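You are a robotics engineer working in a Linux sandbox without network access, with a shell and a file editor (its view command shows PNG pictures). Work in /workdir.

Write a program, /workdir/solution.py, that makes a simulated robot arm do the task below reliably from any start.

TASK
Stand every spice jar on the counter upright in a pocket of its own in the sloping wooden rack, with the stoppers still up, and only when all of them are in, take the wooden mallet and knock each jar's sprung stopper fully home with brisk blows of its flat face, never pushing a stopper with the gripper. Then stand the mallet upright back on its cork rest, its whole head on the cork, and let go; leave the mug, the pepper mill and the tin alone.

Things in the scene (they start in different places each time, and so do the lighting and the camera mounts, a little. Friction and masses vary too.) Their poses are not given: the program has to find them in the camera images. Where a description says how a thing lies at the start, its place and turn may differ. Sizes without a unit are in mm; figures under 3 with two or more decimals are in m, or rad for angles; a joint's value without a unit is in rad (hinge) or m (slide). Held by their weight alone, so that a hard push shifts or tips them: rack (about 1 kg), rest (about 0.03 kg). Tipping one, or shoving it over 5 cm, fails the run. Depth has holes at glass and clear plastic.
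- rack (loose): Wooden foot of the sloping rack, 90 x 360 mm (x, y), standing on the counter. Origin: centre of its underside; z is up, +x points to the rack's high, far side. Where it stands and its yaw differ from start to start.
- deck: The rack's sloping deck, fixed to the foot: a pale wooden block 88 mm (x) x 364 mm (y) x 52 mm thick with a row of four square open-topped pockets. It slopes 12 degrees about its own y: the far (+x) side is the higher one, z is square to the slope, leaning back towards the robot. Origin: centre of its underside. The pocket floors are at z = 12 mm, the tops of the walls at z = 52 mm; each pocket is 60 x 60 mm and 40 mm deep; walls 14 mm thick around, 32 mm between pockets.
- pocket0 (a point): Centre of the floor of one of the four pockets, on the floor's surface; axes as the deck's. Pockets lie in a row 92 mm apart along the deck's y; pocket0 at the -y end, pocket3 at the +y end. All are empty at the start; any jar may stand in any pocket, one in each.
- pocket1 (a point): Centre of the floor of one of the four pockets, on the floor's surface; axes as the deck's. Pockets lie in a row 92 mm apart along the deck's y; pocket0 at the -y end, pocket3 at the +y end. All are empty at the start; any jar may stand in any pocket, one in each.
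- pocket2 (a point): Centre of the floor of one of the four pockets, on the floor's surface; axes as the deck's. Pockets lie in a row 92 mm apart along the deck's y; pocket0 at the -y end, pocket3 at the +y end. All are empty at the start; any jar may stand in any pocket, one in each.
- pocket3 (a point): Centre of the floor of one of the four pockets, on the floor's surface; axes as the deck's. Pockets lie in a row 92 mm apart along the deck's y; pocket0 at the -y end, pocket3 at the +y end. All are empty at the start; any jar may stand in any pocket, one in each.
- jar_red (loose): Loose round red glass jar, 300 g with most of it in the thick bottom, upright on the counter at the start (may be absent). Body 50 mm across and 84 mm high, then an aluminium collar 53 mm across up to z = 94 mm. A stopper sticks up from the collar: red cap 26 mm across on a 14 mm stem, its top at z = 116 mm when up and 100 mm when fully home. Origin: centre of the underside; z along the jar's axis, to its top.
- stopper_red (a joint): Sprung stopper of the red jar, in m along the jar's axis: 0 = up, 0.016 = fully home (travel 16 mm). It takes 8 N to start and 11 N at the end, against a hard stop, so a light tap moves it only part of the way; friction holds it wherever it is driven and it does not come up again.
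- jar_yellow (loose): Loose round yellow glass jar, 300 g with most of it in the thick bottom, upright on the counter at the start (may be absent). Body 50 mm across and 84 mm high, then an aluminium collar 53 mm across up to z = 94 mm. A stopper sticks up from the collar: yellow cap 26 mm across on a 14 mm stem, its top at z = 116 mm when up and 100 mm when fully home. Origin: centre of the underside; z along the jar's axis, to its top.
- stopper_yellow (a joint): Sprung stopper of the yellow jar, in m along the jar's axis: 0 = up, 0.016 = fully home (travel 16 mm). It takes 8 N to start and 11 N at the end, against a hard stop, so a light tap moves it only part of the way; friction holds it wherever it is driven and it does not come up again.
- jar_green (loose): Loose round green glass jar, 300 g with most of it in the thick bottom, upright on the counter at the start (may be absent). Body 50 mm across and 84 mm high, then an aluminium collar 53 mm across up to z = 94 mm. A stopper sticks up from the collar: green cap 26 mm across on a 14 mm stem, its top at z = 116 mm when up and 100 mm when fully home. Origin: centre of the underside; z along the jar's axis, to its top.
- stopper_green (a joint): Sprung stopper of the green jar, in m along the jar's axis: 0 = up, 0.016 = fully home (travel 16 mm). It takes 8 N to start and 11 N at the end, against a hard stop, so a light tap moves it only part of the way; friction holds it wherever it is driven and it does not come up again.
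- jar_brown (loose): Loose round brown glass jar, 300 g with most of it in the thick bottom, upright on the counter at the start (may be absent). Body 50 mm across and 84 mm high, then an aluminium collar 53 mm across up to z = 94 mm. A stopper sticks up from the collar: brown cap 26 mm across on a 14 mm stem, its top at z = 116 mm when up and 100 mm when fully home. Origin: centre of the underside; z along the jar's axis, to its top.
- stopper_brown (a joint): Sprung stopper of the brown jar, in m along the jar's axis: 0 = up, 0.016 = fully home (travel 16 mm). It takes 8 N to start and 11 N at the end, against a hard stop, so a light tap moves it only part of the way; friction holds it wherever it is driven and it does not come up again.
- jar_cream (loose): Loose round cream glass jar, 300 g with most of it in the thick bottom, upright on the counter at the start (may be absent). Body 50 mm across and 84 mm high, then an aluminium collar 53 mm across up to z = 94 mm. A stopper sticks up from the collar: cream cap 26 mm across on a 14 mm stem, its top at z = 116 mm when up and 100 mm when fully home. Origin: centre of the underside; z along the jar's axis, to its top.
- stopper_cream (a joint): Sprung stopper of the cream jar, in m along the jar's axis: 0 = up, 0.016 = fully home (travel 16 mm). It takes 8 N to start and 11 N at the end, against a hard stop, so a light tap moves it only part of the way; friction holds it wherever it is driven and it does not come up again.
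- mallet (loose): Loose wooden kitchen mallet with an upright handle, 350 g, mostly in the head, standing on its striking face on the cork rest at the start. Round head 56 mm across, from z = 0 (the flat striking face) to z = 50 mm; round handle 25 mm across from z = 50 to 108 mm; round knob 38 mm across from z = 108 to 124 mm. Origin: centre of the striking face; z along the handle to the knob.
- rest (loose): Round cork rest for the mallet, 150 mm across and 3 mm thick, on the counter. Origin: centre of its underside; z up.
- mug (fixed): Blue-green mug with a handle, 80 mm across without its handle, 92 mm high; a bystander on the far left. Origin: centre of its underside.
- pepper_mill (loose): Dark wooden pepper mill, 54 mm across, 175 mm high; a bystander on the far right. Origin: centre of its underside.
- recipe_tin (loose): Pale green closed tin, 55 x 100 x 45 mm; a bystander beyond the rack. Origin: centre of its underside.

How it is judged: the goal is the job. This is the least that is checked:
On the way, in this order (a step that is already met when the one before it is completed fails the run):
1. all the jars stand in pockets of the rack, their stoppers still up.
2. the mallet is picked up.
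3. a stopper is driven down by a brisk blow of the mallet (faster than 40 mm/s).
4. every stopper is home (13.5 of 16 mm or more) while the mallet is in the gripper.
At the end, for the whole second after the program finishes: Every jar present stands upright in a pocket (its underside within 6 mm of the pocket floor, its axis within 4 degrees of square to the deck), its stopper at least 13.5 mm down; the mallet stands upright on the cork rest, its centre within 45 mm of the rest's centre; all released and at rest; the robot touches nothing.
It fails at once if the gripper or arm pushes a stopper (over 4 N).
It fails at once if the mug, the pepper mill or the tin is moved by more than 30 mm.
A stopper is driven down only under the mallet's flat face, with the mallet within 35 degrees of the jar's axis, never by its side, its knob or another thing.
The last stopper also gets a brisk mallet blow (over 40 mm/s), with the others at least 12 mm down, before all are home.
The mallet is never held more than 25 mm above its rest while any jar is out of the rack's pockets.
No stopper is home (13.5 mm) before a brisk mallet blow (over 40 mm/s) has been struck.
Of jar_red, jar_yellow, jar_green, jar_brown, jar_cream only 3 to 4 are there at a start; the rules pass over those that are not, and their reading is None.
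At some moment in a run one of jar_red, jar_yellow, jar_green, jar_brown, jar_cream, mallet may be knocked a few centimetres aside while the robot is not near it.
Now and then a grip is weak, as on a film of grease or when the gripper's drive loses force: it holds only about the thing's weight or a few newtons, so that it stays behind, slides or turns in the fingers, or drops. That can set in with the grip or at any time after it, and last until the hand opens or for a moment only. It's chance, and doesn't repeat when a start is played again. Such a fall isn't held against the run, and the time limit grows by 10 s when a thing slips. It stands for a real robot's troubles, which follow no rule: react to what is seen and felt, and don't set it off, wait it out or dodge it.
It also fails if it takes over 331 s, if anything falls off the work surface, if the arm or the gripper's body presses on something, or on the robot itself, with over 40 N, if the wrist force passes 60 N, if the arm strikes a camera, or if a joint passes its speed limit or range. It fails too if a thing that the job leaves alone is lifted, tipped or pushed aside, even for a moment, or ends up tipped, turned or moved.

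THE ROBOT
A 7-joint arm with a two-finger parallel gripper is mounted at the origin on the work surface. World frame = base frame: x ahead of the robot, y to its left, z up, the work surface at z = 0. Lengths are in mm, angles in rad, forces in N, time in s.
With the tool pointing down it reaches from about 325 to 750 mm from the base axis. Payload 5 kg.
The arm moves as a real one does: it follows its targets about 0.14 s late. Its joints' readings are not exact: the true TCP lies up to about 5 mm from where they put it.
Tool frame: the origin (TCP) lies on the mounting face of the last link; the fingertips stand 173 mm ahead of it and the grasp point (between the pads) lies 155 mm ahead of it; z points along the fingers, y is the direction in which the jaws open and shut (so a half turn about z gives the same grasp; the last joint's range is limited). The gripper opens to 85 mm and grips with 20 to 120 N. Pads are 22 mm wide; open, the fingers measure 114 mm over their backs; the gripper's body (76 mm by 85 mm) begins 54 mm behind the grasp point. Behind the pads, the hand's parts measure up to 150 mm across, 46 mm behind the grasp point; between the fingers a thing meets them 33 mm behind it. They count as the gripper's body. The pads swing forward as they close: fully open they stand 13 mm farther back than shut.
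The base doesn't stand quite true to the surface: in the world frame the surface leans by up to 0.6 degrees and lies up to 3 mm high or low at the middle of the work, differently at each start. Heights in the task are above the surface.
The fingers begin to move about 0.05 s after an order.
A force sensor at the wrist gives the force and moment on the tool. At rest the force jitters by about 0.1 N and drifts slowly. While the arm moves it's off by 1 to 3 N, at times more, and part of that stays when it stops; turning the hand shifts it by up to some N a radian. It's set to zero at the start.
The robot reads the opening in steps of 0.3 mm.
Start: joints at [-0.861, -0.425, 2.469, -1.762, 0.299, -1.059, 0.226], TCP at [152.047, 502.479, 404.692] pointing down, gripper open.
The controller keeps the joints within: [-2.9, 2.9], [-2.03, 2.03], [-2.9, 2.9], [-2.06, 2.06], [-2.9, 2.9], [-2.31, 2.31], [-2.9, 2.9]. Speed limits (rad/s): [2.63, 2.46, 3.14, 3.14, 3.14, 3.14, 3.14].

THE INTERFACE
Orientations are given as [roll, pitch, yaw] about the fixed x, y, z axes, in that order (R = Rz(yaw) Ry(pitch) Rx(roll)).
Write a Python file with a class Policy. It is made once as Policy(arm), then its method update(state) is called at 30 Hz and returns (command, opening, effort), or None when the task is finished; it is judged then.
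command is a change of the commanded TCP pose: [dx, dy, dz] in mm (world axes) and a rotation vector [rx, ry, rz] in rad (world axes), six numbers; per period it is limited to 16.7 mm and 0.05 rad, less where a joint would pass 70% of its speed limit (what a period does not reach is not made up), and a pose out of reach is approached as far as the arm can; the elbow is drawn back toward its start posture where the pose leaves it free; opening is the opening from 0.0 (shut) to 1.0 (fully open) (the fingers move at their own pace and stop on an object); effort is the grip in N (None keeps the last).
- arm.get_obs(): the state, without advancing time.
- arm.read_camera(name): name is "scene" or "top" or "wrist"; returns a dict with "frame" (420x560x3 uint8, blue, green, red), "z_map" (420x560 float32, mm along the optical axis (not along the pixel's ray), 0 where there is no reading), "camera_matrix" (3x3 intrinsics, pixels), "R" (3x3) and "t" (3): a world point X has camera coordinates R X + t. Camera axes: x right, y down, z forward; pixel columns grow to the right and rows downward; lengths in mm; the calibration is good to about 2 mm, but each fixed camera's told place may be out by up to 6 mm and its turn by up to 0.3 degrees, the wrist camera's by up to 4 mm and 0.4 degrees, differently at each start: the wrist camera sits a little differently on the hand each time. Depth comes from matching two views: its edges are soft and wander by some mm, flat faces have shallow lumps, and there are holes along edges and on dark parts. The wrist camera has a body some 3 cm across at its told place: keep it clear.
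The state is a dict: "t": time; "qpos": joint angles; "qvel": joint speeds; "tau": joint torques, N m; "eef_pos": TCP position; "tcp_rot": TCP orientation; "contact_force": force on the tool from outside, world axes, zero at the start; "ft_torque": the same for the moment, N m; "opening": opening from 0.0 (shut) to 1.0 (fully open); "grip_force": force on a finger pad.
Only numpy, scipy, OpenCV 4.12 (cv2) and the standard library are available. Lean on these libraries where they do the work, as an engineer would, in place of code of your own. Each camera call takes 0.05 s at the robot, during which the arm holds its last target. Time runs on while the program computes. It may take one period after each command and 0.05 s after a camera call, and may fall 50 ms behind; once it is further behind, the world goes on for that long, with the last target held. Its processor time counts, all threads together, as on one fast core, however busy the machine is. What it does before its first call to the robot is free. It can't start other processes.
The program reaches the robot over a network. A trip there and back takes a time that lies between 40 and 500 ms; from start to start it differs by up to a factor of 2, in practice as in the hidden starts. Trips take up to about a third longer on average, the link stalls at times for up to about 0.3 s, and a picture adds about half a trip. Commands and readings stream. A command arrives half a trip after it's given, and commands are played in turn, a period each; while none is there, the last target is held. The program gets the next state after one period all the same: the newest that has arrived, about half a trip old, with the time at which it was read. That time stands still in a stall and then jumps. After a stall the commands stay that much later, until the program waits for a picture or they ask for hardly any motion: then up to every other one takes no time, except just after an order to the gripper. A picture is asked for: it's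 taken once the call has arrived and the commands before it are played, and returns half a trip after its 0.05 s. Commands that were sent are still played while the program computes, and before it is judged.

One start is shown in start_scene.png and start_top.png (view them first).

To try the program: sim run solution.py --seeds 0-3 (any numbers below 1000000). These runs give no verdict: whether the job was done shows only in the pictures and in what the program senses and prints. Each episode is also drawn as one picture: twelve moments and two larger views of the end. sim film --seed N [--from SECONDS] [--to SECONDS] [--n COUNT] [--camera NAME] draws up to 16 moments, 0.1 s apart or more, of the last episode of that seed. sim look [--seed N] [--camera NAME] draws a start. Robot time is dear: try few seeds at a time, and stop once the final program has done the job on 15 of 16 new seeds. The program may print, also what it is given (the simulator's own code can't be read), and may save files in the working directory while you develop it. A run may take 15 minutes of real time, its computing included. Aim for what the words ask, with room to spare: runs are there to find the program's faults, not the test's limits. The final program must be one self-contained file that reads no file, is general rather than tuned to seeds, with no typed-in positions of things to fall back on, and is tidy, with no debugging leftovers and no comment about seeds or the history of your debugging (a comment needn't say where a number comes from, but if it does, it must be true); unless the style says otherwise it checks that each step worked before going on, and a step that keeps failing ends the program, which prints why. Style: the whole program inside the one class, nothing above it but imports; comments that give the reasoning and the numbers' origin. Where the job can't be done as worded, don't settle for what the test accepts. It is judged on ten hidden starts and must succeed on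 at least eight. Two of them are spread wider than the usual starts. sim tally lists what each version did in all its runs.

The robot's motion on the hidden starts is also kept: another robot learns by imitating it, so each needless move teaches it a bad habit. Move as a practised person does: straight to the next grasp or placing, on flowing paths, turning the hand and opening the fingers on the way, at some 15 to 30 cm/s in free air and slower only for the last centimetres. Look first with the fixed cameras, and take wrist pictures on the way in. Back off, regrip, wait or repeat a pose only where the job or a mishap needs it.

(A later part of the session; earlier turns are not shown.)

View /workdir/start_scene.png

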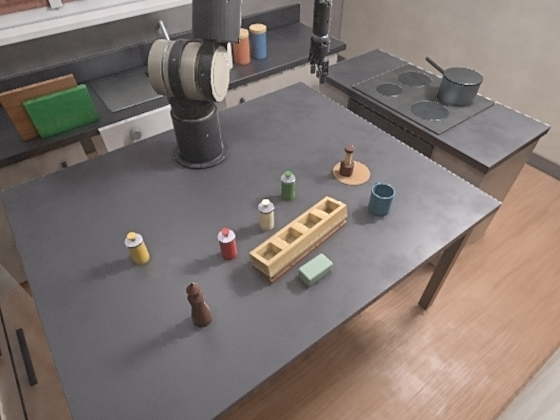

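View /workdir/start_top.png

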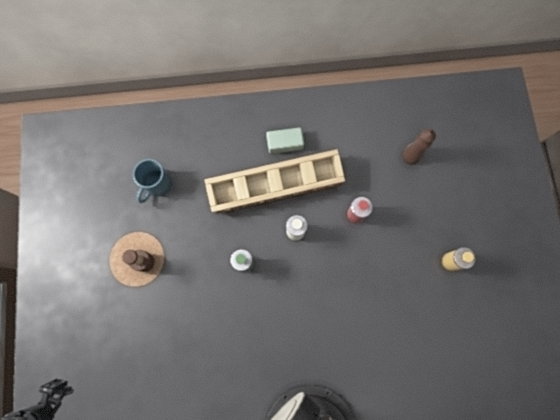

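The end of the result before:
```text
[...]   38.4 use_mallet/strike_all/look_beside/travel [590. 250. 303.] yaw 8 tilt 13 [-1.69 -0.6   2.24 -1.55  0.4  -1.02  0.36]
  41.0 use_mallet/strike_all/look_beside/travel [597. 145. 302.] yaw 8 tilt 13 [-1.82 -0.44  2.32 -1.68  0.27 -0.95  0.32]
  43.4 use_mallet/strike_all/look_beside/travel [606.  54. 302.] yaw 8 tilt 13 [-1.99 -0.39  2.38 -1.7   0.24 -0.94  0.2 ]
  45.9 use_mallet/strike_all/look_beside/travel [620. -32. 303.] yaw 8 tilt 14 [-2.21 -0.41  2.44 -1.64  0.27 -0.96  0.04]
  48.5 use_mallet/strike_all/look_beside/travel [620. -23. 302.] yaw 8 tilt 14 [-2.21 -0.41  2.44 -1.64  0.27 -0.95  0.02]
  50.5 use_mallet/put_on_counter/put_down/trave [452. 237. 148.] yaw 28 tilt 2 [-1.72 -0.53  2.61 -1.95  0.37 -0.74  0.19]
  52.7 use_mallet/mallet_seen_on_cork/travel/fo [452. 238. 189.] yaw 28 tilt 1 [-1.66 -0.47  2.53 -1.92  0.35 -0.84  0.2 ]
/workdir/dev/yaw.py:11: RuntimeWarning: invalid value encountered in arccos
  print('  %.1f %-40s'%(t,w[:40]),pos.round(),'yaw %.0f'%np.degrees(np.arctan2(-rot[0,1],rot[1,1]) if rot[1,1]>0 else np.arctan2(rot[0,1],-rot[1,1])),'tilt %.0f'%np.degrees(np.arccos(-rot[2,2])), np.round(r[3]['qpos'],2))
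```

```bash
cd /workdir && cp solution.py dev/solution_v10.py && PYTHONPATH=dev python3 - <<'E'
from ed import *
rep('''        for extra, bulge, drop in itertools.product((0, 35, 70, 110, 160), (0.15, 0.35), (0, 45, 90, 150)):
            corner = self.pos + (rise + extra) * direction
            lead = bulge * min(distance, 300) if rise + extra else 0
            curve = self._bezier(corner, corner + lead * direction, goal + drop * self.UP, goal)
            arcs.append((rise + extra, np.vstack([self.pos, curve + bow])))
''','''        for straight in rise + np.array([0, 35, 70, 110, 160]):
            corner = self.pos + straight * direction
            leads = np.array([0.15, 0.35] if straight else [0]) * min(distance, 300)
            for lead, drop in itertools.product(leads, (0, 45, 90, 150, 210, 280)):
                curve = self._bezier(corner, corner + lead * direction, goal + drop * self.UP, goal)
                arcs.append((straight, np.vstack([self.pos, curve + bow])))
''')
rep('''        return rots[np.argmin(np.minimum(cost, 50).reshape(len(bases), -1).sum(axis=0) / len(bases) + 1.2 * np.abs(spins))]
''','''        cost = np.minimum(cost, 50).reshape(len(bases), -1).mean(axis=0)
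        return rots[np.argmin(cost + 1.2 * np.abs(spins))]
''')
rep('''        path = np.vstack([self._bezier(self.pos, self.pos + 0.6 * (way - (way @ axis) * axis), above + 22 * axis, above), end])
        yield from self._follow(path, rot, turn=(0, 0.5), speed=160, taper=(14, 5.8), guard=22)
''','''        aside = self.pos + 0.6 * (way - (way @ axis) * axis)
        path = np.vstack([self._bezier(self.pos, aside, above + 22 * axis, above), end])
        # The taper leaves over 100 mm/s at the cap, 17 mm before the end; brisk is over 40 mm/s.
        yield from self._follow(path, rot, turn=(0, 0.5), speed=160, taper=(14, 5.8), guard=22)
''')
rep('''            own = (z < 22) & (x < 32) & (y < 90) & ((y > min(self.state["opening"] * self.JAW / 2 - 1.5, 35)) | (z < -45))
''','''            between_pads = (y < min(self.state["opening"] * self.JAW / 2 - 1.5, 35)) & (z > -45)
            own = (z < 22) & (x < 32) & (y < 90) & ~between_pads
''')
rep('''        x, y, z = np.abs(in_hand[:, 0]), np.abs(in_hand[:, 1]), in_hand[:, 2]
''','''        # The robot's own hand is cut out of the picture.
        x, y, z = np.abs(in_hand[:, 0]), np.abs(in_hand[:, 1]), in_hand[:, 2]
''')
rep('''        return SimpleNamespace(points=points, heights=heights, pixels=pixels, frame=camera["frame"],
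                               depth=depth, projection=matrix @ camera["R"], eye=eye, pos=pos, rot=rot, own=in_hand[own])
''','''        return SimpleNamespace(points=points, heights=heights, pixels=pixels, frame=camera["frame"], depth=depth,
                               projection=matrix @ camera["R"], eye=eye, pos=pos, rot=rot, own=in_hand[own])
''')
rep('''        sample = points[::25]
''','''        # Most of a picture is counter, so a plane fitted in ever narrower bands settles on it.
        sample = points[::25]
''')
rep('''    def _look(self):
''','''    def _look(self):
        """A wrist picture. If commands were cut short, the true target is first read back from the arm."""
''')
rep('''    def _survey(self):
''','''    def _survey(self):
        """Reads the layout from the top camera; the scene camera is the fallback."""
''')
rep('''    def _read_layout(self, view):
''','''    def _read_layout(self, view):
        """Finds the cork, the mallet on it, the jars, the rack and the bystanders. True if all were found."""
''')
rep('''            top = top + ((points[disc] - top) @ axis)[distance[disc] < radius].mean() * axis if not first else top
''','''            if not first:   # the disc's height, without its blurred edge
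                top = top + ((points[disc] - top) @ axis)[distance[disc] < radius].mean() * axis
''')
rep('''        for first, band in ((True, 4.0), (False, 2.5), (False, 2.5)):
''','''        # The first pass seeks widely about the guess; the next two refine what it found.
        for first, band in ((True, 4.0), (False, 2.5), (False, 2.5)):
''')
rep('''        share = min((kind.height - disc_bottom) / 2 / abs(ray @ axis), 0.011 * np.linalg.norm(ray) / np.linalg.norm(away))
''','''        share = min((kind.height - disc_bottom) / 2 / abs(ray @ axis),
                    0.011 * np.linalg.norm(ray) / np.linalg.norm(away))
''')
rep('''            fit = self._fit_body(view, view.points[near], kind, [(base, axis), (view.pos - self.held.hold[0] * self.UP, self.UP)])
''','''            hanging = view.pos - self.held.hold[0] * self.UP, self.UP
            fit = self._fit_body(view, view.points[near], kind, [(base, axis), hanging])
''')
rep('''            known |= ((points[:, 0] - x) ** 2 + (points[:, 1] - y) ** 2 < (radius + margin) ** 2) & (points[:, 2] < top + margin)
''','''            within = (points[:, 0] - x) ** 2 + (points[:, 1] - y) ** 2 < (radius + margin) ** 2
            known |= within & (points[:, 2] < top + margin)
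''')
rep('''            for axis in (level, -level, length * np.sign(length[2]), self._unit(level + self.UP), self._unit(self.UP - level)):
''','''            leaning = self._unit(self.UP + level), self._unit(self.UP - level)
            for axis in (level, -level, length * np.sign(length[2]), *leaning):
''')
rep('''        across = Rotation.from_rotvec(np.outer(np.arange(6) * np.pi / 3, axis)).apply(self._unit(np.cross(axis, [1, 2, 3])))
''','''        sixths = Rotation.from_rotvec(np.outer(np.arange(6) * np.pi / 3, axis))
        across = sixths.apply(self._unit(np.cross(axis, [1, 2, 3])))    # any direction square to the axis
''')
rep('''            yield from self._travel(np.array([reach * np.cos(bearing), reach * np.sin(bearing), 280 + 15 * attempt]), rot)
''','''            lookout = np.array([reach * np.cos(bearing), reach * np.sin(bearing), 280 + 15 * attempt])
            yield from self._travel(lookout, rot)
''')
rep('''                columns.append(np.c_[centres[:, :2], radii + away * slack, centres[:, 2] + radii * np.hypot(*thing.axis[:2])])
''','''                heights = centres[:, 2] + radii * np.hypot(*thing.axis[:2])
                columns.append(np.c_[centres[:, :2], radii + away * slack, heights])
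''')
rep('''            transposed = np.concatenate([np.cross(axes, pos[:, None] - np.stack(origins, axis=1)) / 300, axes], axis=2)
''','''            levers = (pos[:, None] - np.stack(origins, axis=1)) / 300
            transposed = np.concatenate([np.cross(axes, levers), axes], axis=2)
''')
rep('''            joints = joints + (pull + transposed @ np.linalg.solve(jacobian @ transposed + 1e-3 * np.eye(6), wanted))[..., 0]
''','''            damped = jacobian @ transposed + 1e-3 * np.eye(6)
            joints = joints + (pull + transposed @ np.linalg.solve(damped, wanted))[..., 0]
''')
rep('''        for step in range(1, 12):
''','''        # Eight steps of damped least squares along the way, and three more to converge.
        for step in range(1, 12):
''')
rep('''    def _pick(self, thing, grasp):
''','''    def _pick(self, thing, grasp):
        """Lowers the open fingers round the thing and grips it. The lift is part of the next move."""
''')
rep('''    def _put_in_pocket(self, k):
''','''    def _put_in_pocket(self, k):
        """Stands the held jar in pocket k. False if it would not go in."""
''')
rep('''    def _release(self, base, axis, up):
''','''    def _release(self, base, axis, up):
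        """Opens the fingers just enough to clear the thing, as a neighbour may be only 39 mm away."""
''')
rep('''    def _measure_racked(self, jar, view):
''','''    def _measure_racked(self, jar, view):
        """Updates a racked jar's pose and its stopper's travel. False if the picture does not tell."""
''')
rep('''    def _job(self):
''','''    def _job(self):
        """All jars into the rack, a check from above, and only then the mallet."""
''')
rep('''        self.mallet, *self.jars = [
''','''        # `sunk` is the stopper's travel; `put_off` counts how often the thing was left for later.
        self.mallet, *self.jars = [
''')
rep('''    def _on_rack(self, points, margin):
''','''    def _on_rack(self, points, margin):
        """Which points belong to the rack or lie within this margin of it."""
''')
rep('''        def misfit(shift, softness):
''','''        def misfit(shift, softness):
            """The rim's outline with soft edges, less what was seen. Pockets lie 92 mm apart."""
''')
rep('''        self.peak_force = max(self.peak_force, np.linalg.norm(self.state["contact_force"]))
''','''        self.peak_force = max(self.peak_force, np.linalg.norm(self.state["contact_force"]))
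''')
rep('''        if self.held is not None and self.state["opening"] * self.JAW < self.held.hold[1] - 6.5:
''','''        # Empty fingers run on to their order, 9 mm inside the thing.
        if self.held is not None and self.state["opening"] * self.JAW < self.held.hold[1] - 6.5:
''')
rep('''    TRIES = 8
    CURVE_POINTS = 33
''','''    TRIES = 8           # per step; several weak grips in a row are possible
    CURVE_POINTS = 33   # on each curved stretch of a path
''')
save()
E
awk 'length>120{print FNR": "length}' solution.py; python3 -m pyflakes solution.py 2>&1 | head; python3 -c "
import ast;t=ast.parse(open('solution.py').read());print([type(n).__name__ for n in t.body])"
sim run dev/wrap.py --seeds 104-107 > dev/o.txt 2>&1; cat dev/o.txt
```

```text
['Import', 'ImportFrom', 'Import', 'Import', 'ImportFrom', 'ImportFrom', 'ImportFrom', 'ClassDef']
seed 104: ran (39.5 s, 0.23 s of it while the program computed)
  peaks (forces smoothed over 0.04 s; joint_speed as a share of its limit): {'wrist_N': 21.11, 'joint_speed': 0.38}
  printed:
    /workdir/data/r221046_1670.pkl
    0.0 rack True [595.9 103.5  73.5] [-2.7  2.6  5.6] -8.18
    3.1 locate jar True [408.5 144.1   1.6] [ 1.6 -5.7  1.6] [ 0.4 -0.1 57.3]
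    6.2 held [21.3  0.  88.5] [20.   0.3 89.5] 0.5 
    6.2 rack True [598.2  97.7  76.5] [ 2.2 -5.8  3. ] -8.7
    9.5 locate jar True [446.5  -4.9   0.6] [ 1.3 -7.   0.6] [ 0.9  0.  57.3]
    12.6 held [20.7 -0.  88.6] [19.4 -0.  89.9] 0.3 
    12.6 rack True [598.1  98.7  76.1] [-0.1  1.  -0.4] -8.72
    16.1 locate jar True [ 520.1 -188.9   -1.3] [-3.5 -4.2 -1.3] [ 0.4  0.  57.3]
    19.2 held [-0.6  0.  91. ] [-1.9  0.1 91.7] 0.9 
    19.2 rack True [597.6  98.2  75.6] [-0.5 -0.5 -0.5] -8.58
    23.1 locate mallet True [453.4 271.1   4.5] [-1.4 -1.3  0.4] [ 1.1 -0.  57.3]
    26.4 racked 2 True -0.16 [-1.3 -1.   1.2] 0.3 held [ 11.7   0.2 113. ] [ -5.5  -0.1 -57. ]
    28.9 racked 2 True 16.42 [-2.  -1.   1.2] 0.7 held [ 11.5   0.4 113. ] [ -5.4  -0.1 -57. ]
    28.9 racked 1 True 0.08 [-0.9 -2.   1.1] 0.4 held [ 11.5   0.4 113. ] [ -5.4  -0.1 -57. ]
    31.4 racked 1 True 16.25 [-1.1 -1.3  0.8] 0.7 held [ 10.5   0.2 113. ] [ -5.   -0.1 -57.1]
    31.4 racked 0 True -0.25 [-1.2 -2.4  0.6] 0.5 held [ 10.5   0.2 113. ] [ -5.   -0.1 -57.1]
    34.0 racked 0 True 15.62 [-0.3 -3.1  0.7] 0.5 held [ 10.3   0.1 113. ] [ -4.9  -0.  -57.1]
    38.1 locate mallet True [447.8 283.9   4.7] [0.6 0.1 0.1] [ 0.7  0.  57.3]
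    Done: 3 jars racked, their stoppers home, the mallet on its rest.
seed 105: ran (53.89 s, 0.16 s of it while the program computed)
  peaks (forces smoothed over 0.04 s; joint_speed as a share of its limit): {'wrist_N': 33.03, 'joint_speed': 0.38}
  printed:
    /workdir/data/r221046_1674.pkl
    0.0 rack True [564.8   6.6  73.4] [-6.3  2.   4.8] 0.15
    2.5 locate jar True [362.4 251.7   2.9] [ -3.6 -11.7   2.9] [ 0.4  0.5 57.3]
    6.0 held [10.2  0.  90.4] [ 8.9 -0.6 91.2] 0.5 
    6.0 rack True [561.   -2.   79.1] [-3.8 -8.6  5.7] 0.57
    9.0 locate jar True [453.2  52.9   2.6] [-11.6  -7.5   2.6] [ 0.5  0.4 57.3]
    12.1 held [10.3  0.  90.4] [ 8.6 -0.8 91.1] 0.8 
    12.1 rack True [559.9  -2.4  78.9] [-1.1 -0.4 -0.2] 0.44
    16.5 locate jar True [ 451.2 -277.1    2.9] [-7.  -6.9  2.9] [ 0.4  0.6 57.3]
    19.9 held [10.1  0.  90.4] [ 9.7 -0.9 91.1] 0.5 
    19.9 rack True [559.1  -1.2  78.9] [-0.8  1.2 -0. ] 0.36
    21.6 plan (91.0, 53.0) 35 [-0.1 -0.6 -0.8] [ 0.2  0.8 -0.6] 0
    24.3 locate jar True [ 494.2 -471.2    1.7] [-7.9 -8.9  1.7] [ 1.1 -0.2 57.3]
    28.0 held [52.1  0.  74.6] [51.2  0.3 75.8] 0.7 
    28.0 rack True [557.6   0.2  78.5] [-1.5  1.4 -0.4] 0.37
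    32.8 locate mallet True [538.8 427.3   4. ] [-3.2 -8.2  4. ] [ 0.2  0.7 57.3]
    37.1 racked 3 True 0.05 [ 0.2 -3.8 -0.4] 1.2 held [ 11.3  -0.1 113.4] [ -5.4  -0.  -57. ]
    39.6 racked 3 True 16.13 [-0.1 -2.   0. ] 0.5 held [ 11.6   0.1 113.4] [ -5.4  -0.1 -57. ]
    39.6 racked 2 True 0.43 [-6.7  3.1  0.9] 2.3 held [ 11.6   0.1 113.4] [ -5.4  -0.1 -57. ]
    42.0 racked 2 True 15.62 [-4.3  2.6  0.5] 0.6 held [ 11.3   0.1 113.4] [ -5.3  -0.1 -57.1]
    42.0 racked 1 True 0.51 [-1.7 -3.4  0.9] 0.9 held [ 11.3   0.1 113.4] [ -5.3  -0.1 -57.1]
    44.6 racked 1 True 16.31 [-2.6 -2.9  0.7] 1.0 held [ 11.3  -0.1 113.4] [ -5.3  -0.  -57.1]
    44.6 racked 0 True 0.18 [0.2 0.7 1.2] 0.6 held [ 11.3  -0.1 113.4] [ -5.3  -0.  -57.1]
    47.2 racked 0 True 16.3 [ 1.4 -1.1  1.1] 0.3 held [ 11.5  -0.2 113.4] [ -5.4   0.1 -57. ]
    52.4 locate mallet True [543.1 438.8   4. ] [-0.5 -0.7  0.2] [ 0.7  0.9 57.3]
    Done: 4 jars racked, their stoppers home, the mallet on its rest.
seed 106: ran (53.98 s, 0.27 s of it while the program computed)
  peaks (forces smoothed over 0.04 s; joint_speed as a share of its limit): {'wrist_N': 22.87, 'joint_speed': 0.55}
  printed:
    /workdir/data/r221046_1675.pkl
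    0.0 rack True [ 568.8 -169.1   73.7] [-1.9  4.7  5.1] -1.21
    3.2 locate jar True [494.9  89.6   0.3] [-2.2  0.9  0.3] [ 0.1 -0.2 57.3]
    6.7 held [11.1 -0.  90.3] [10.  -0.5 91.2] 0.4 
    6.7 rack True [ 565.3 -168.9   75.7] [-3.5  0.2  2. ] -0.95
    9.6 locate jar True [470.2   2.1  -0.3] [-3.5  3.1 -0.3] [-0.  -0.3 57.3]
    13.2 held [11.1  0.  90.3] [10.2 -0.  91.2] 0.3 
    13.2 rack True [ 564.7 -169.3   75.8] [-0.6 -0.4  0.1] -1.08
    16.9 locate jar True [ 395.3 -269.3   -2.2] [-0.4  2.8 -2.2] [-0.  -0.5 57.3]
    20.1 held [11.3 -0.  90.3] [10.4  0.1 91.2] 0.3 
    20.1 rack True [ 564.8 -168.8   76.1] [0.1 0.5 0.3] -1.26
    21.7 plan (91.0, 53.0) 35 [-0.2 -0.6 -0.8] [ 0.2  0.8 -0.6] 0
    23.9 locate jar True [ 527.9 -438.1   -3.5] [-0.1  3.2 -3.5] [-0.4 -0.4 57.3]
    26.9 held [52.9 -0.  74.1] [52.9 -0.6 75.1] 0.5 
    26.9 rack True [ 565.6 -167.1   76.1] [0.8 1.7 0. ] -1.45
    32.2 locate mallet True [466.3 413.9   4.7] [-1.6  3.7  4.7] [-0.2  0.4 57.3]
    37.0 racked 3 True 0.27 [-4.1 -3.2  0.2] 0.7 held [ -1.9  -0.  113.6] [  1.3   0.1 -57.3]
    39.5 racked 3 True 16.29 [-3.2 -2.5  0.1] 0.7 held [ -2.1   0.1 113.6] [  1.4   0.  -57.3]
    39.5 racked 2 True 0.51 [-6.4 -2.3  1. ] 2.0 held [ -2.1   0.1 113.6] [  1.4   0.  -57.3]
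    42.0 racked 2 True 15.98 [-2.4 -1.3  0.6] 0.4 held [ -2.3   0.  113.5] [  1.5   0.  -57.3]
    42.0 racked 1 True 0.41 [-5.7 -3.2  1.4] 1.7 held [ -2.3   0.  113.5] [  1.5   0.  -57.3]
    44.4 racked 1 True 15.62 [-2.7 -2.4  0.5] 0.7 held [ -2.2  -0.2 113.6] [  1.5   0.2 -57.3]
    44.4 racked 0 True 0.69 [-5.9 -1.4  1.7] 2.0 held [ -2.2  -0.2 113.6] [  1.5   0.2 -57.3]
    47.0 racked 0 True 15.86 [-2.2 -0.7  1.1] 0.2 held [ -2.3  -0.3 113.5] [  1.5   0.1 -57.3]
    52.5 locate mallet True [472.8 398.4   4.7] [-0.3  0.5  0.1] [ 0.1 -0.  57.3]
    Done: 4 jars racked, their stoppers home, the mallet on its rest.
seed 107: ran (47.53 s, 0.13 s of it while the program computed)
  peaks (forces smoothed over 0.04 s; joint_speed as a share of its limit): {'wrist_N': 19.39, 'joint_speed': 0.4}
  printed:
    /workdir/data/r221046_1673.pkl
    0.0 rack True [548.4 -76.2  73.3] [-0.2  2.2  4.8] 5.51
    2.5 locate jar True [375.1 297.4  -2.7] [ 2.2  6.8 -2.7] [ 0.4  0.1 57.3]
    6.2 held [10.5  0.  90.4] [ 9.5 -0.4 91. ] 0.4 
    6.2 rack True [550.6 -71.9  75. ] [2.2 4.3 1.7] 5.71
    9.3 locate jar True [424.3  23.   -1.8] [ 1.5  6.4 -1.8] [ 0.5  0.4 57.3]
    12.6 held [21.2 -0.  88.5] [20.3 -0.8 89.5] 0.4 
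    12.6 rack True [549.6 -71.8  74.7] [-1.   0.1 -0.3] 5.57
    16.5 locate jar True [ 393.4 -298.7   -0.8] [-1.5  6.1 -0.8] [ 0.4 -0.1 57.3]
    20.3 held [-0.4  0.  91. ] [-1.1 -0.4 91.8] 0.5 
    20.3 rack True [548.8 -72.2  75. ] [-0.8 -0.5  0.3] 5.47
    25.2 locate mallet True [562.9 351.5  -1. ] [-0.1  2.4 -1. ] [ 0.4  0.8 57.3]
    The mallet slipped from the fingers at 27.6 s; going for it again.
    28.9 locate mallet True [561.4 351.2  -1. ] [-1.5 -0.3 -0.1] [ 0.6  0.5 57.3]
    32.8 racked 3 True -0.01 [-0.8 -0.3 -0.2] 0.4 held [ 13.3   0.2 112.8] [ -6.3  -0.1 -57. ]
    35.3 racked 3 True 16.34 [-1.7 -0.3  0.2] 0.3 held [ 12.8   0.3 112.8] [ -6.   -0.1 -57. ]
    35.3 racked 2 True 0.48 [-6.8  0.8  0.7] 2.1 held [ 12.8   0.3 112.8] [ -6.   -0.1 -57. ]
    37.7 racked 2 True 16.25 [-3.3  0.2  0.5] 0.7 held [ 12.6   0.1 112.8] [ -5.9  -0.  -57. ]
    37.7 racked 0 True 0.22 [ 1.2 -1.9  0.8] 0.8 held [ 12.6   0.1 112.8] [ -5.9  -0.  -57. ]
    40.9 racked 0 True 16.22 [-0.6 -0.   0.3] 0.4 held [ 12.7   0.4 112.8] [ -5.9  -0.1 -57. ]
    46.1 locate mallet True [571.4 357.2  -1.1] [-0.3 -0.9  0. ] [ 0.6  0.8 57.3]
    Done: 3 jars racked, their stoppers home, the mallet on its rest.
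seed 104 drawn, picture: /workdir/pics/film_54_104.png
seed 105 drawn, picture: /workdir/pics/film_54_105.png
seed 106 drawn, picture: /workdir/pics/film_54_106.png
seed 107 drawn, picture: /workdir/pics/film_54_107.png
4 run
```

```bash
cd /workdir/dev && python3 ev.py 1674 1675 1673; python3 blows.py 1670 1674 1675 1673 | cut -c1-150; python3 - <<'E'
import glob
from tr import *
L,P=load(glob.glob('../data/r221046_1675.pkl')[-1])
V=np.array([np.abs(l[1]['qvel']) for l in L]);
for i in np.argsort(-V.max(1))[:6]:print(L[i][0],round(L[i][1]['t'],2),np.round(L[i][1]['qvel'],2),np.round(L[i][1]['qpos'],2))
E
```

View /workdir/pics/a.png

```text
1674
  6.0 rack_jar/put_in_pocket/pu dF 3.9 lat err 2.0
  12.1 rack_jar/put_in_pocket/pu dF 3.4 lat err 1.7
  19.9 rack_jar/put_in_pocket/pu dF 4.8 lat err 2.0
  28.0 rack_jar/put_in_pocket/pu dF 3.7 lat err 1.2
  50.2 use_mallet/put_on_counter dF 1.7 lat err 0.8
1675
  6.7 rack_jar/put_in_pocket/pu dF 3.9 lat err 2.0
  13.2 rack_jar/put_in_pocket/pu dF 4.2 lat err 1.8
  20.1 rack_jar/put_in_pocket/pu dF 3.4 lat err 1.6
  26.9 rack_jar/put_in_pocket/pu dF 3.2 lat err 1.7
  50.4 use_mallet/put_on_counter dF 1.7 lat err 0.7
1673
  6.2 rack_jar/put_in_pocket/pu dF 3.8 lat err 2.1
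  12.6 rack_jar/put_in_pocket/pu dF 4.3 lat err 2.3
  20.3 rack_jar/put_in_pocket/pu dF 3.1 lat err 2.3
  43.9 use_mallet/put_on_counter dF 2.4 lat err 0.6
26.4 v [132. 118. 101.  84.  66.  48.  33.  21.  11.   3.   1.  -0.  -0.] F [ 7.  8.  9. 10. 10. 10. 10. 10. 20. 24. 24. 24. 24. 25. 25. 24.] q4 -1.66
28.9 v [117.  99.  82.  63.  47.  33.  23.  15.   9.   6.   3.   2.   1.] F [ 8.  8.  9. 10. 10. 10. 10. 10. 11. 11. 11. 12. 14. 14. 15. 15.] q4 -1.79
31.4 v [114.  96.  77.  61.  45.  33.  22.  15.  10.   6.   3.   3.   2.] F [ 8.  8.  9. 10. 10. 11. 10. 11. 11. 11. 11. 11. 11. 11. 11. 11.] q4 -1.87
37.1 v [111.  95.  79.  64.  52.  40.  30.  23.  16.  10.   5.   3.   2.] F [ 8.  8.  8.  9.  9.  9. 10. 10. 17. 27. 32. 34. 36. 37. 36. 33.] q4 -1.85
39.6 v [114.  99.  83.  68.  54.  41.  32.  24.  17.  11.   8.   5.   3.] F [ 8.  8.  8.  9. 10. 10. 10. 11. 11. 10. 10. 11. 11. 11. 11. 11.] q4 -1.94
42.0 v [115.  98.  81.  65.  50.  37.  27.  19.  14.  10.   7.   5.   3.] F [ 8.  8.  9.  9.  9. 10. 10. 11. 11. 11. 11. 13. 15. 16. 17. 17.] q4 -1.93
44.6 v [116.  98.  80.  62.  49.  36.  27.  20.  15.  11.   9.   6.   4.] F [ 9.  9.  9. 10. 10. 10. 11. 11. 11. 11. 11. 11. 11. 11. 11. 11.] q4 -1.84
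37.0 v [106.  91.  78.  66.  56.  46.  37.  29.  23.  17.  12.   7.   4.] F [ 8.  9.  9.  9. 10. 10. 10. 10. 10. 10. 10. 14. 18. 18. 18. 20.] q4 -2.04
39.5 v [109.  96.  83.  70.  58.  48.  37.  28.  21.  14.   9.   7.   4.] F [ 6.  9.  8.  9.  9. 10. 10. 10. 10. 11. 11. 11. 11. 11. 11. 11.] q4 -2.00
42.0 v [126. 108.  88.  70.  54.  38.  28.  18.  13.  10.   7.   6.   4.] F [ 8.  8.  9.  9. 10. 10. 10. 11. 11. 11. 11. 11. 11. 11. 11. 11.] q4 -1.88
44.4 v [107.  88.  69.  55.  43.  33.  24.  19.  14.  11.   9.   6.   4.] F [ 8.  8.  9.  9. 10. 11. 11. 11. 11. 11. 11. 12. 11. 11. 11. 11.] q4 -1.70
32.8 v [114. 101.  87.  73.  61.  48.  37.  28.  21.  14.   9.   5.   2.] F [ 5.  8.  8.  9.  9. 10. 10. 10. 10. 11. 11. 17. 20. 21. 22. 22.] q4 -2.00
35.3 v [109.  95.  82.  68.  54.  41.  31.  21.  14.   9.   6.   4.   2.] F [ 8.  8.  9.  9.  9. 10. 10. 10. 10. 11. 10. 10. 11. 10. 10.  9.] q4 -1.99
37.7 v [116. 100.  83.  68.  54.  41.  30.  23.  16.  12.   9.   7.   6.] F [ 7.  8.  9.  9.  9. 10. 10. 10. 11. 11. 11. 11. 11. 11. 11. 11.] q4 -1.72
use_mallet/put_on_counter/put_down/travel/follow 47.74 [ 1.45  0.31 -0.93 -0.29 -0.21  0.03  0.3 ] [-2.11 -0.16  2.08 -1.92  0.18 -0.92 -0.09]
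use_mallet/put_on_counter/put_down/travel/follow 47.77 [ 1.44  0.24 -0.96 -0.24 -0.11  0.02  0.19] [-2.06 -0.15  2.05 -1.93  0.18 -0.91 -0.08]
use_mallet/put_on_counter/put_down/travel/follow 47.71 [ 1.4   0.35 -0.86 -0.32 -0.3   0.04  0.4 ] [-2.15 -0.17  2.11 -1.91  0.19 -0.92 -0.1 ]
use_mallet/put_on_counter/put_down/travel/follow 47.81 [ 1.37  0.15 -0.94 -0.2   0.    0.01  0.09] [-2.01 -0.15  2.02 -1.94  0.18 -0.91 -0.08]
use_mallet/put_on_counter/put_down/travel/follow 47.67 [ 1.32  0.37 -0.77 -0.34 -0.35  0.05  0.47] [-2.2  -0.19  2.14 -1.9   0.2  -0.92 -0.12]
use_mallet/put_on_counter/put_down/travel/follow 47.84 [ 1.27  0.04 -0.87 -0.16  0.06  0.    0.  ] [-1.97 -0.14  1.99 -1.94  0.18 -0.91 -0.08]
```

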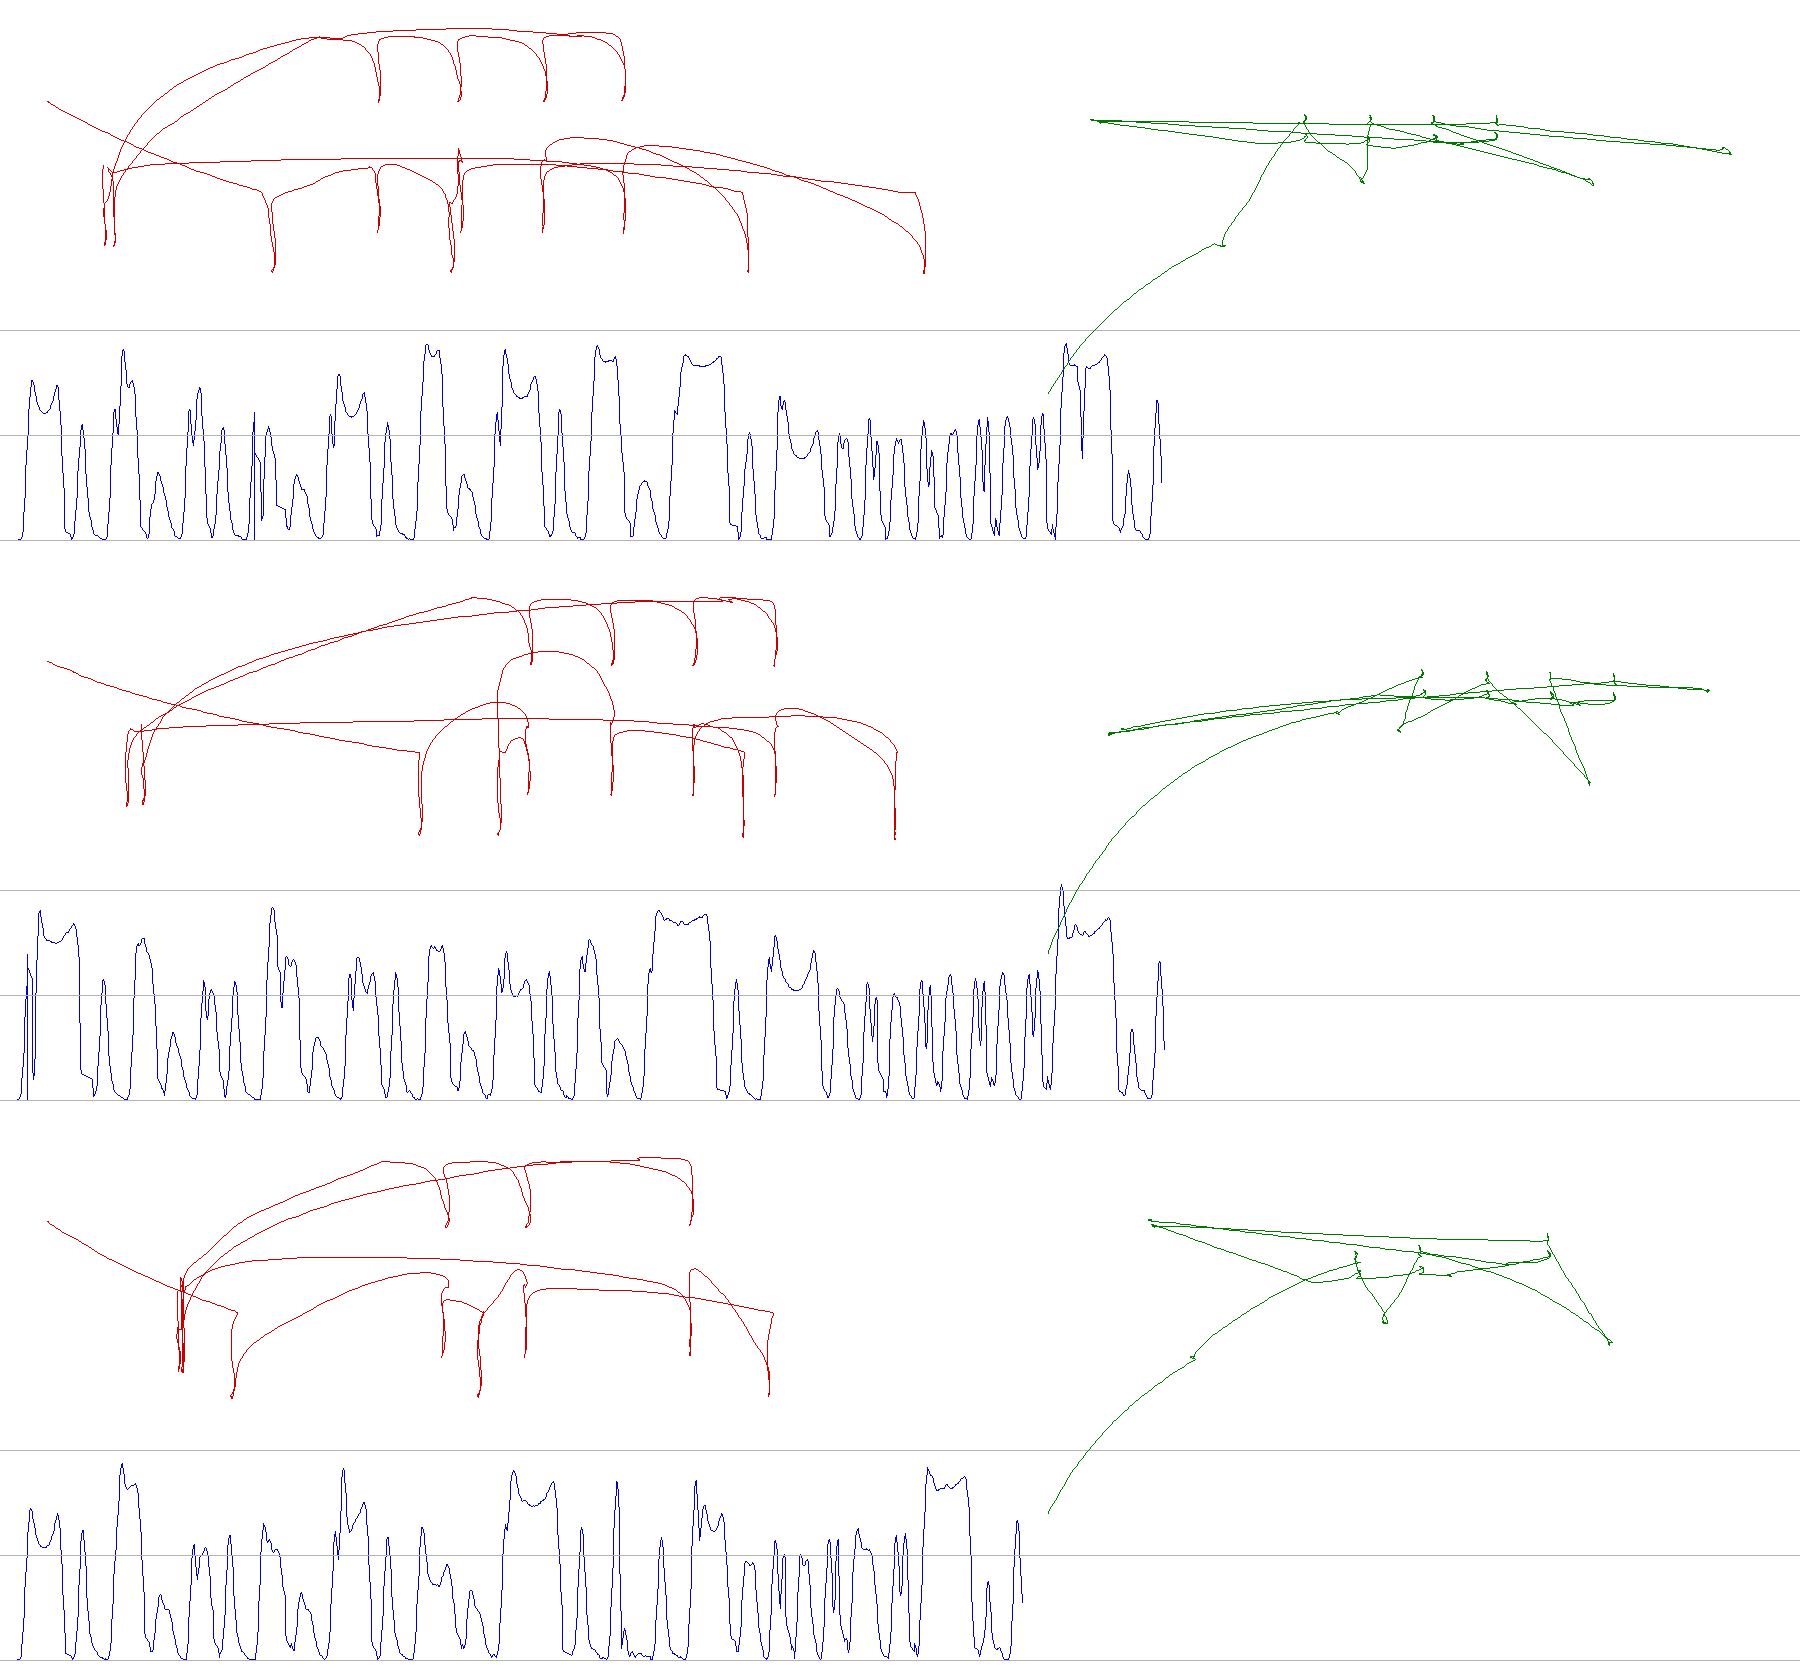

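```bash
cd /workdir/dev && cat plan.py off.py surv.py; python3 surv.py 2>&1 | tail -30
```

```text
from off import *
from ctl import fk
def goto(p,pos,R):
    from scipy.spatial.transform import Slerp
    q=np.array(p.state['qpos']);p0,R0,_=fk(q);sl=Slerp([0,1],Ro.from_matrix([R0,R]));bow=p._bow(p0,pos[None])[0]
    for u in np.r_[np.linspace(0,1,25),1,1]:
        a,Rr,J=fk(q);Ji=np.linalg.pinv(J);cr=np.sign(q)*np.maximum(abs(q)-p.JOINT_RANGE+.2,0)*[0,0,1,0,1,0,1]
        q=q+Ji@np.r_[(p0+u*(pos-p0)+4*u*(1-u)*bow-a)/300,(sl(u)*Ro.from_matrix(Rr).inv()).as_rotvec()]+(np.eye(7)-Ji@J)@(.02*(p.start_joints-q)-cr)
    p.state=dict(p.state,qpos=q,eef_pos=pos-155*R[:,2],tcp_rot=Ro.from_matrix(R).as_euler('xyz'));p.pos,p.rot=pos,R;return q
for f in sorted(glob.glob('../data/c*.pkl')):
    d=pickle.load(open(f,'rb'));d['scene']=d['top'];p=Policy(Arm(d));p._calibrate_wrist_camera();p._survey();o=[];n=p.rack.rot[:,2]
    while True:
        loose=[j for j in p.jars if j.pocket is None]
        j=min(loose,key=lambda j:np.linalg.norm(j.base-p.pos)) if loose else p.mallet
        try:R=p._plan_grasp(j,[])
        except p.Failure:o.append('X%s'%j.base[:2].round());break
        lean=round(57.3*p._angle(-R[:,2],p.UP));q=goto(p,p._grip_point(j),R);p.held=j;p.in_hand=(j.base-p.pos)@R,j.axis@R
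        if loose:k=p._pocket_for(j);B=[p._pocket_floor(k)+h*n for h in(0,65)]
        else:row=sorted(p.jars,key=lambda j:-j.pocket);B=[x.base+h*n for x in(row[0],row[-1]) for h in(100,155)]
        L=p._plan_at_rack(B);spin=round(57.3*np.arctan2(L[:,1]@p.rack.rot[:,0],-L[:,1]@p.rack.rot[:,1]));w=[];room=99
        for b in B:
            pos,R2=p._carry_pose(b,n,L);w.append(goto(p,pos,R2));room=min(room,p._clearance(pos[None],R2[None],74,j).min())
        w=np.array(w);o.append('%d/%d q1 %.2f q4 %.2f,%.2f r%.0f'%(lean,spin,min(q[0],w[:,0].min()),min(q[3],w[:,3].min()),w[:,3].max(),room));p.held=None
        if not loose:break
        j.pocket=k;j.base=B[0];j.axis=n
    print(f[-9:-4],' | '.join(o))
import sys,glob,time;sys.path.insert(0,'/workdir')
from lib import *
from solution import Policy
from scipy.spatial.transform import Rotation as Ro
class Arm:
    def __init__(s,d):s.d=d
    def get_obs(s):return s.d['obs']
    def read_camera(s,n):return s.d[n]
if __name__=='__main__':
  for f in sorted(glob.glob('../data/s*.pkl')):
    d=pickle.load(open(f,'rb'));p=Policy(Arm(d));t=time.time();p._calibrate_wrist_camera();t1=time.time();p._survey()
    print(f,round(t1-t,3),round(time.time()-t1,3),p.mount_error,p.cork,p.mallet.base,[j.base[:2] for j in p.jars],p.rack.centre,Ro.from_matrix(p.rack.rot).as_euler('ZYX',degrees=True),len(p.bystanders))
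    for j in p.jars+[p.mallet]:
        t=time.time();R=p._plan_grasp(j);print('   ',np.hypot(*j.base[:2]).round(),Ro.from_matrix(R*[1,-1,-1]).as_euler('ZYX',degrees=True),round(time.time()-t,3))
  L,P=load('../data/ex.pkl');P={n:(k,o) for n,k,o in P}
  def view(n):
    d['wrist']=P[n][0];p.state=P[n][1];return p._view('wrist')
  for n in('mal0','mal1','jar0','jar1','jar2'):
    th=p.mallet if n[0]=='m' else min(p.jars,key=lambda j:-j.base[1]);t=time.time();v=view(n);t1=time.time();print(n,p._locate(th,v),th.base,th.axis*57.3,t1-t,time.time()-t1);p._find_cork(v);print(p.cork)
  v=view('jar3');p.held=th;p.in_hand=(th.base-v.pos)@v.rot,th.axis@v.rot;print(p.in_hand)
  for n in('jar4','rack0','rack1','rack2'):
    v=view(n);t=time.time();p._measure_held(v);print(n,p.in_hand[0],p.in_hand[1]*57.3,time.time()-t)
    if n[0]=='r':t=time.time();print(p._fit_rack(v,3.5),p.rack.centre,Ro.from_matrix(p.rack.rot).as_euler('ZYX',degrees=True),time.time()-t)
from off import *
ims=[]
for f in sorted(glob.glob('../data/c*.pkl')):
    d=pickle.load(open(f,'rb'));d['scene']=d['top'];p=Policy(Arm(d));p._calibrate_wrist_camera();im=d['top']['frame'].copy()
    try:
        p._survey();k=d['top']
        def px(X):x=k['camera_matrix']@(k['R']@X+k['t']);return tuple((x[:2]/x[2]).astype(int))
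        for j in p.jars:cv2.circle(im,px(j.base+[0,0,116]),14,(0,255,0),1)
        cv2.circle(im,px(p.mallet.base+[0,0,127]),12,(0,0,255),1);cv2.circle(im,px(np.r_[p.cork,3]),28,(255,0,0),1)
        for i in range(4):cv2.circle(im,px(p._pocket_floor(i)+[0,0,40]),3,(255,0,255),-1)
        o=[]
        for j in p.jars:
            try:R=p._plan_grasp(j,[]);o.append((*j.base[:2].round().astype(int).tolist(),round(57.3*p._angle(-R[:,2],p.UP))))
            except p.Failure:o.append((*j.base[:2].round().tolist(),'X'))
        print(f[-9:],p.mount_error[1].round(1),p.rack.centre.round(),round(57.3*np.arctan2(p.rack.rot[1,0],p.rack.rot[0,0])),p.mallet.base[:2].round(),o)
    except p.Failure as e:print(f,e)
    ims.append(im[70:340,60:520])
sheet(ims,'../pics/a.png',4)
26285.pkl -1.0 [652.  66.  73.] -11 [379. 292.] [(533, 255, 0), (525, 43, 0), (458, -331, 0)]
26286.pkl -1.1 [652. -28.  73.] -5 [550. 275.] [(563, 134, 0), (511, -139, 0), (542, -441, 28)]
26287.pkl -0.2 [541.  82.  74.] 2 [529. 352.] [(397, 264, 7), (443, -40, 14), (492, -226, 7), (492, -439, 28)]
26288.pkl 1.4 [667.  74.  73.] 7 [475. 255.] [(425, 104, 14), (464, -135, 7), (587, -153, 0), (547, -451, 28)]
26637.pkl -1.5 [596. 103.  74.] -8 [450. 272.] [(407, 150, 14), (445, 2, 14), (524, -185, 0)]
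26640.pkl 3.3 [565.   7.  73.] 0 [542. 436.] [(366, 263, 7), (465, 60, 7), (458, -270, 7), (502, -462, 35)]
26643.pkl 0.2 [ 569. -169.   74.] -1 [468. 410.] [(497, 89, 7), (474, -1, 7), (396, -272, 7), (528, -441, 35)]
26646.pkl 0.7 [548. -76.  73.] 6 [563. 349.] [(373, 291, 7), (423, 17, 14), (395, -305, 0)]
26914.pkl -1.0 [579. -18.  74.] -3 [341. 336.] [(468, 196, 0), (463, -82, 7), (515, -269, 0), (440, -389, 21)]
26992.pkl 3.1 [669. -78.  74.] -4 [514. 377.] [(395, 213, 14), (487, -32, 7), (560, -92, 0), (416, -227, 7)]
26995.pkl -0.4 [603. -22.  73.] 0 [501. 338.] [(508, -18, 0), (433, -180, 7), (513, -311, 0), (419, -443, 28)]
26998.pkl 0.4 [651. -34.  72.] 3 [513. 404.] [(502, 89, 0), (468, -19, 7), (508, -212, 0), (516, -471, 35)]
27110.pkl 1.7 [631. 137.  74.] -10 [526. 386.] [(506, 85, 0), (578, -171, 0), (360, -301, 14), (507, -386, 28)]
27344.pkl -0.5 [ 522. -140.   73.] 3 [442. 365.] [(427, 164, 14), (498, 100, 7), (423, -302, 0)]
27347.pkl -0.4 [ 642. -121.   73.] 5 [505. 449.] [(365, 273, 7), (453, -47, 7), (502, -228, 0), (416, -426, 28)]
27349.pkl -0.5 [596.  20.  74.] 7 [354. 279.] [(505, -29, 0), (511, -162, 0), (380, -266, 14)]
27441.pkl -2.7 [646. 154.  74.] 10 [532. 426.] [(552, 84, 0), (588, -102, 0), (413, -455, 28)]
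27696.pkl -0.5 [664.  45.  73.] -3 [480. 375.] [(562, 124, 0), (486, -33, 7), (547, -303, 0)]
27697.pkl -1.7 [624.  42.  73.] -7 [529. 434.] [(445, 203, 7), (520, 109, 0), (518, -31, 0)]
27702.pkl 0.6 [565.  50.  74.] -8 [537. 394.] [(482, 280, 0), (434, -33, 14), (448, -168, 7)]
27814.pkl -2.3 [ 620. -170.   74.] 4 [413. 314.] [(484, 214, 0), (549, 91, 0), (506, -128, 0), (358, -253, 14)]
28048.pkl 1.8 [623. -98.  73.] 2 [409. 458.] [(528, 201, 0), (425, 61, 14), (488, -316, 0), (514, -448, 35)]
28051.pkl 0.3 [573. -65.  73.] -7 [404. 256.] [(577, 215, 0), (397, -200, 14), (356, -303, 14)]
28054.pkl -1.0 [655.  58.  73.] -7 [560. 384.] [(427, 61, 14), (424, -120, 14), (446, -321, 0)]
```

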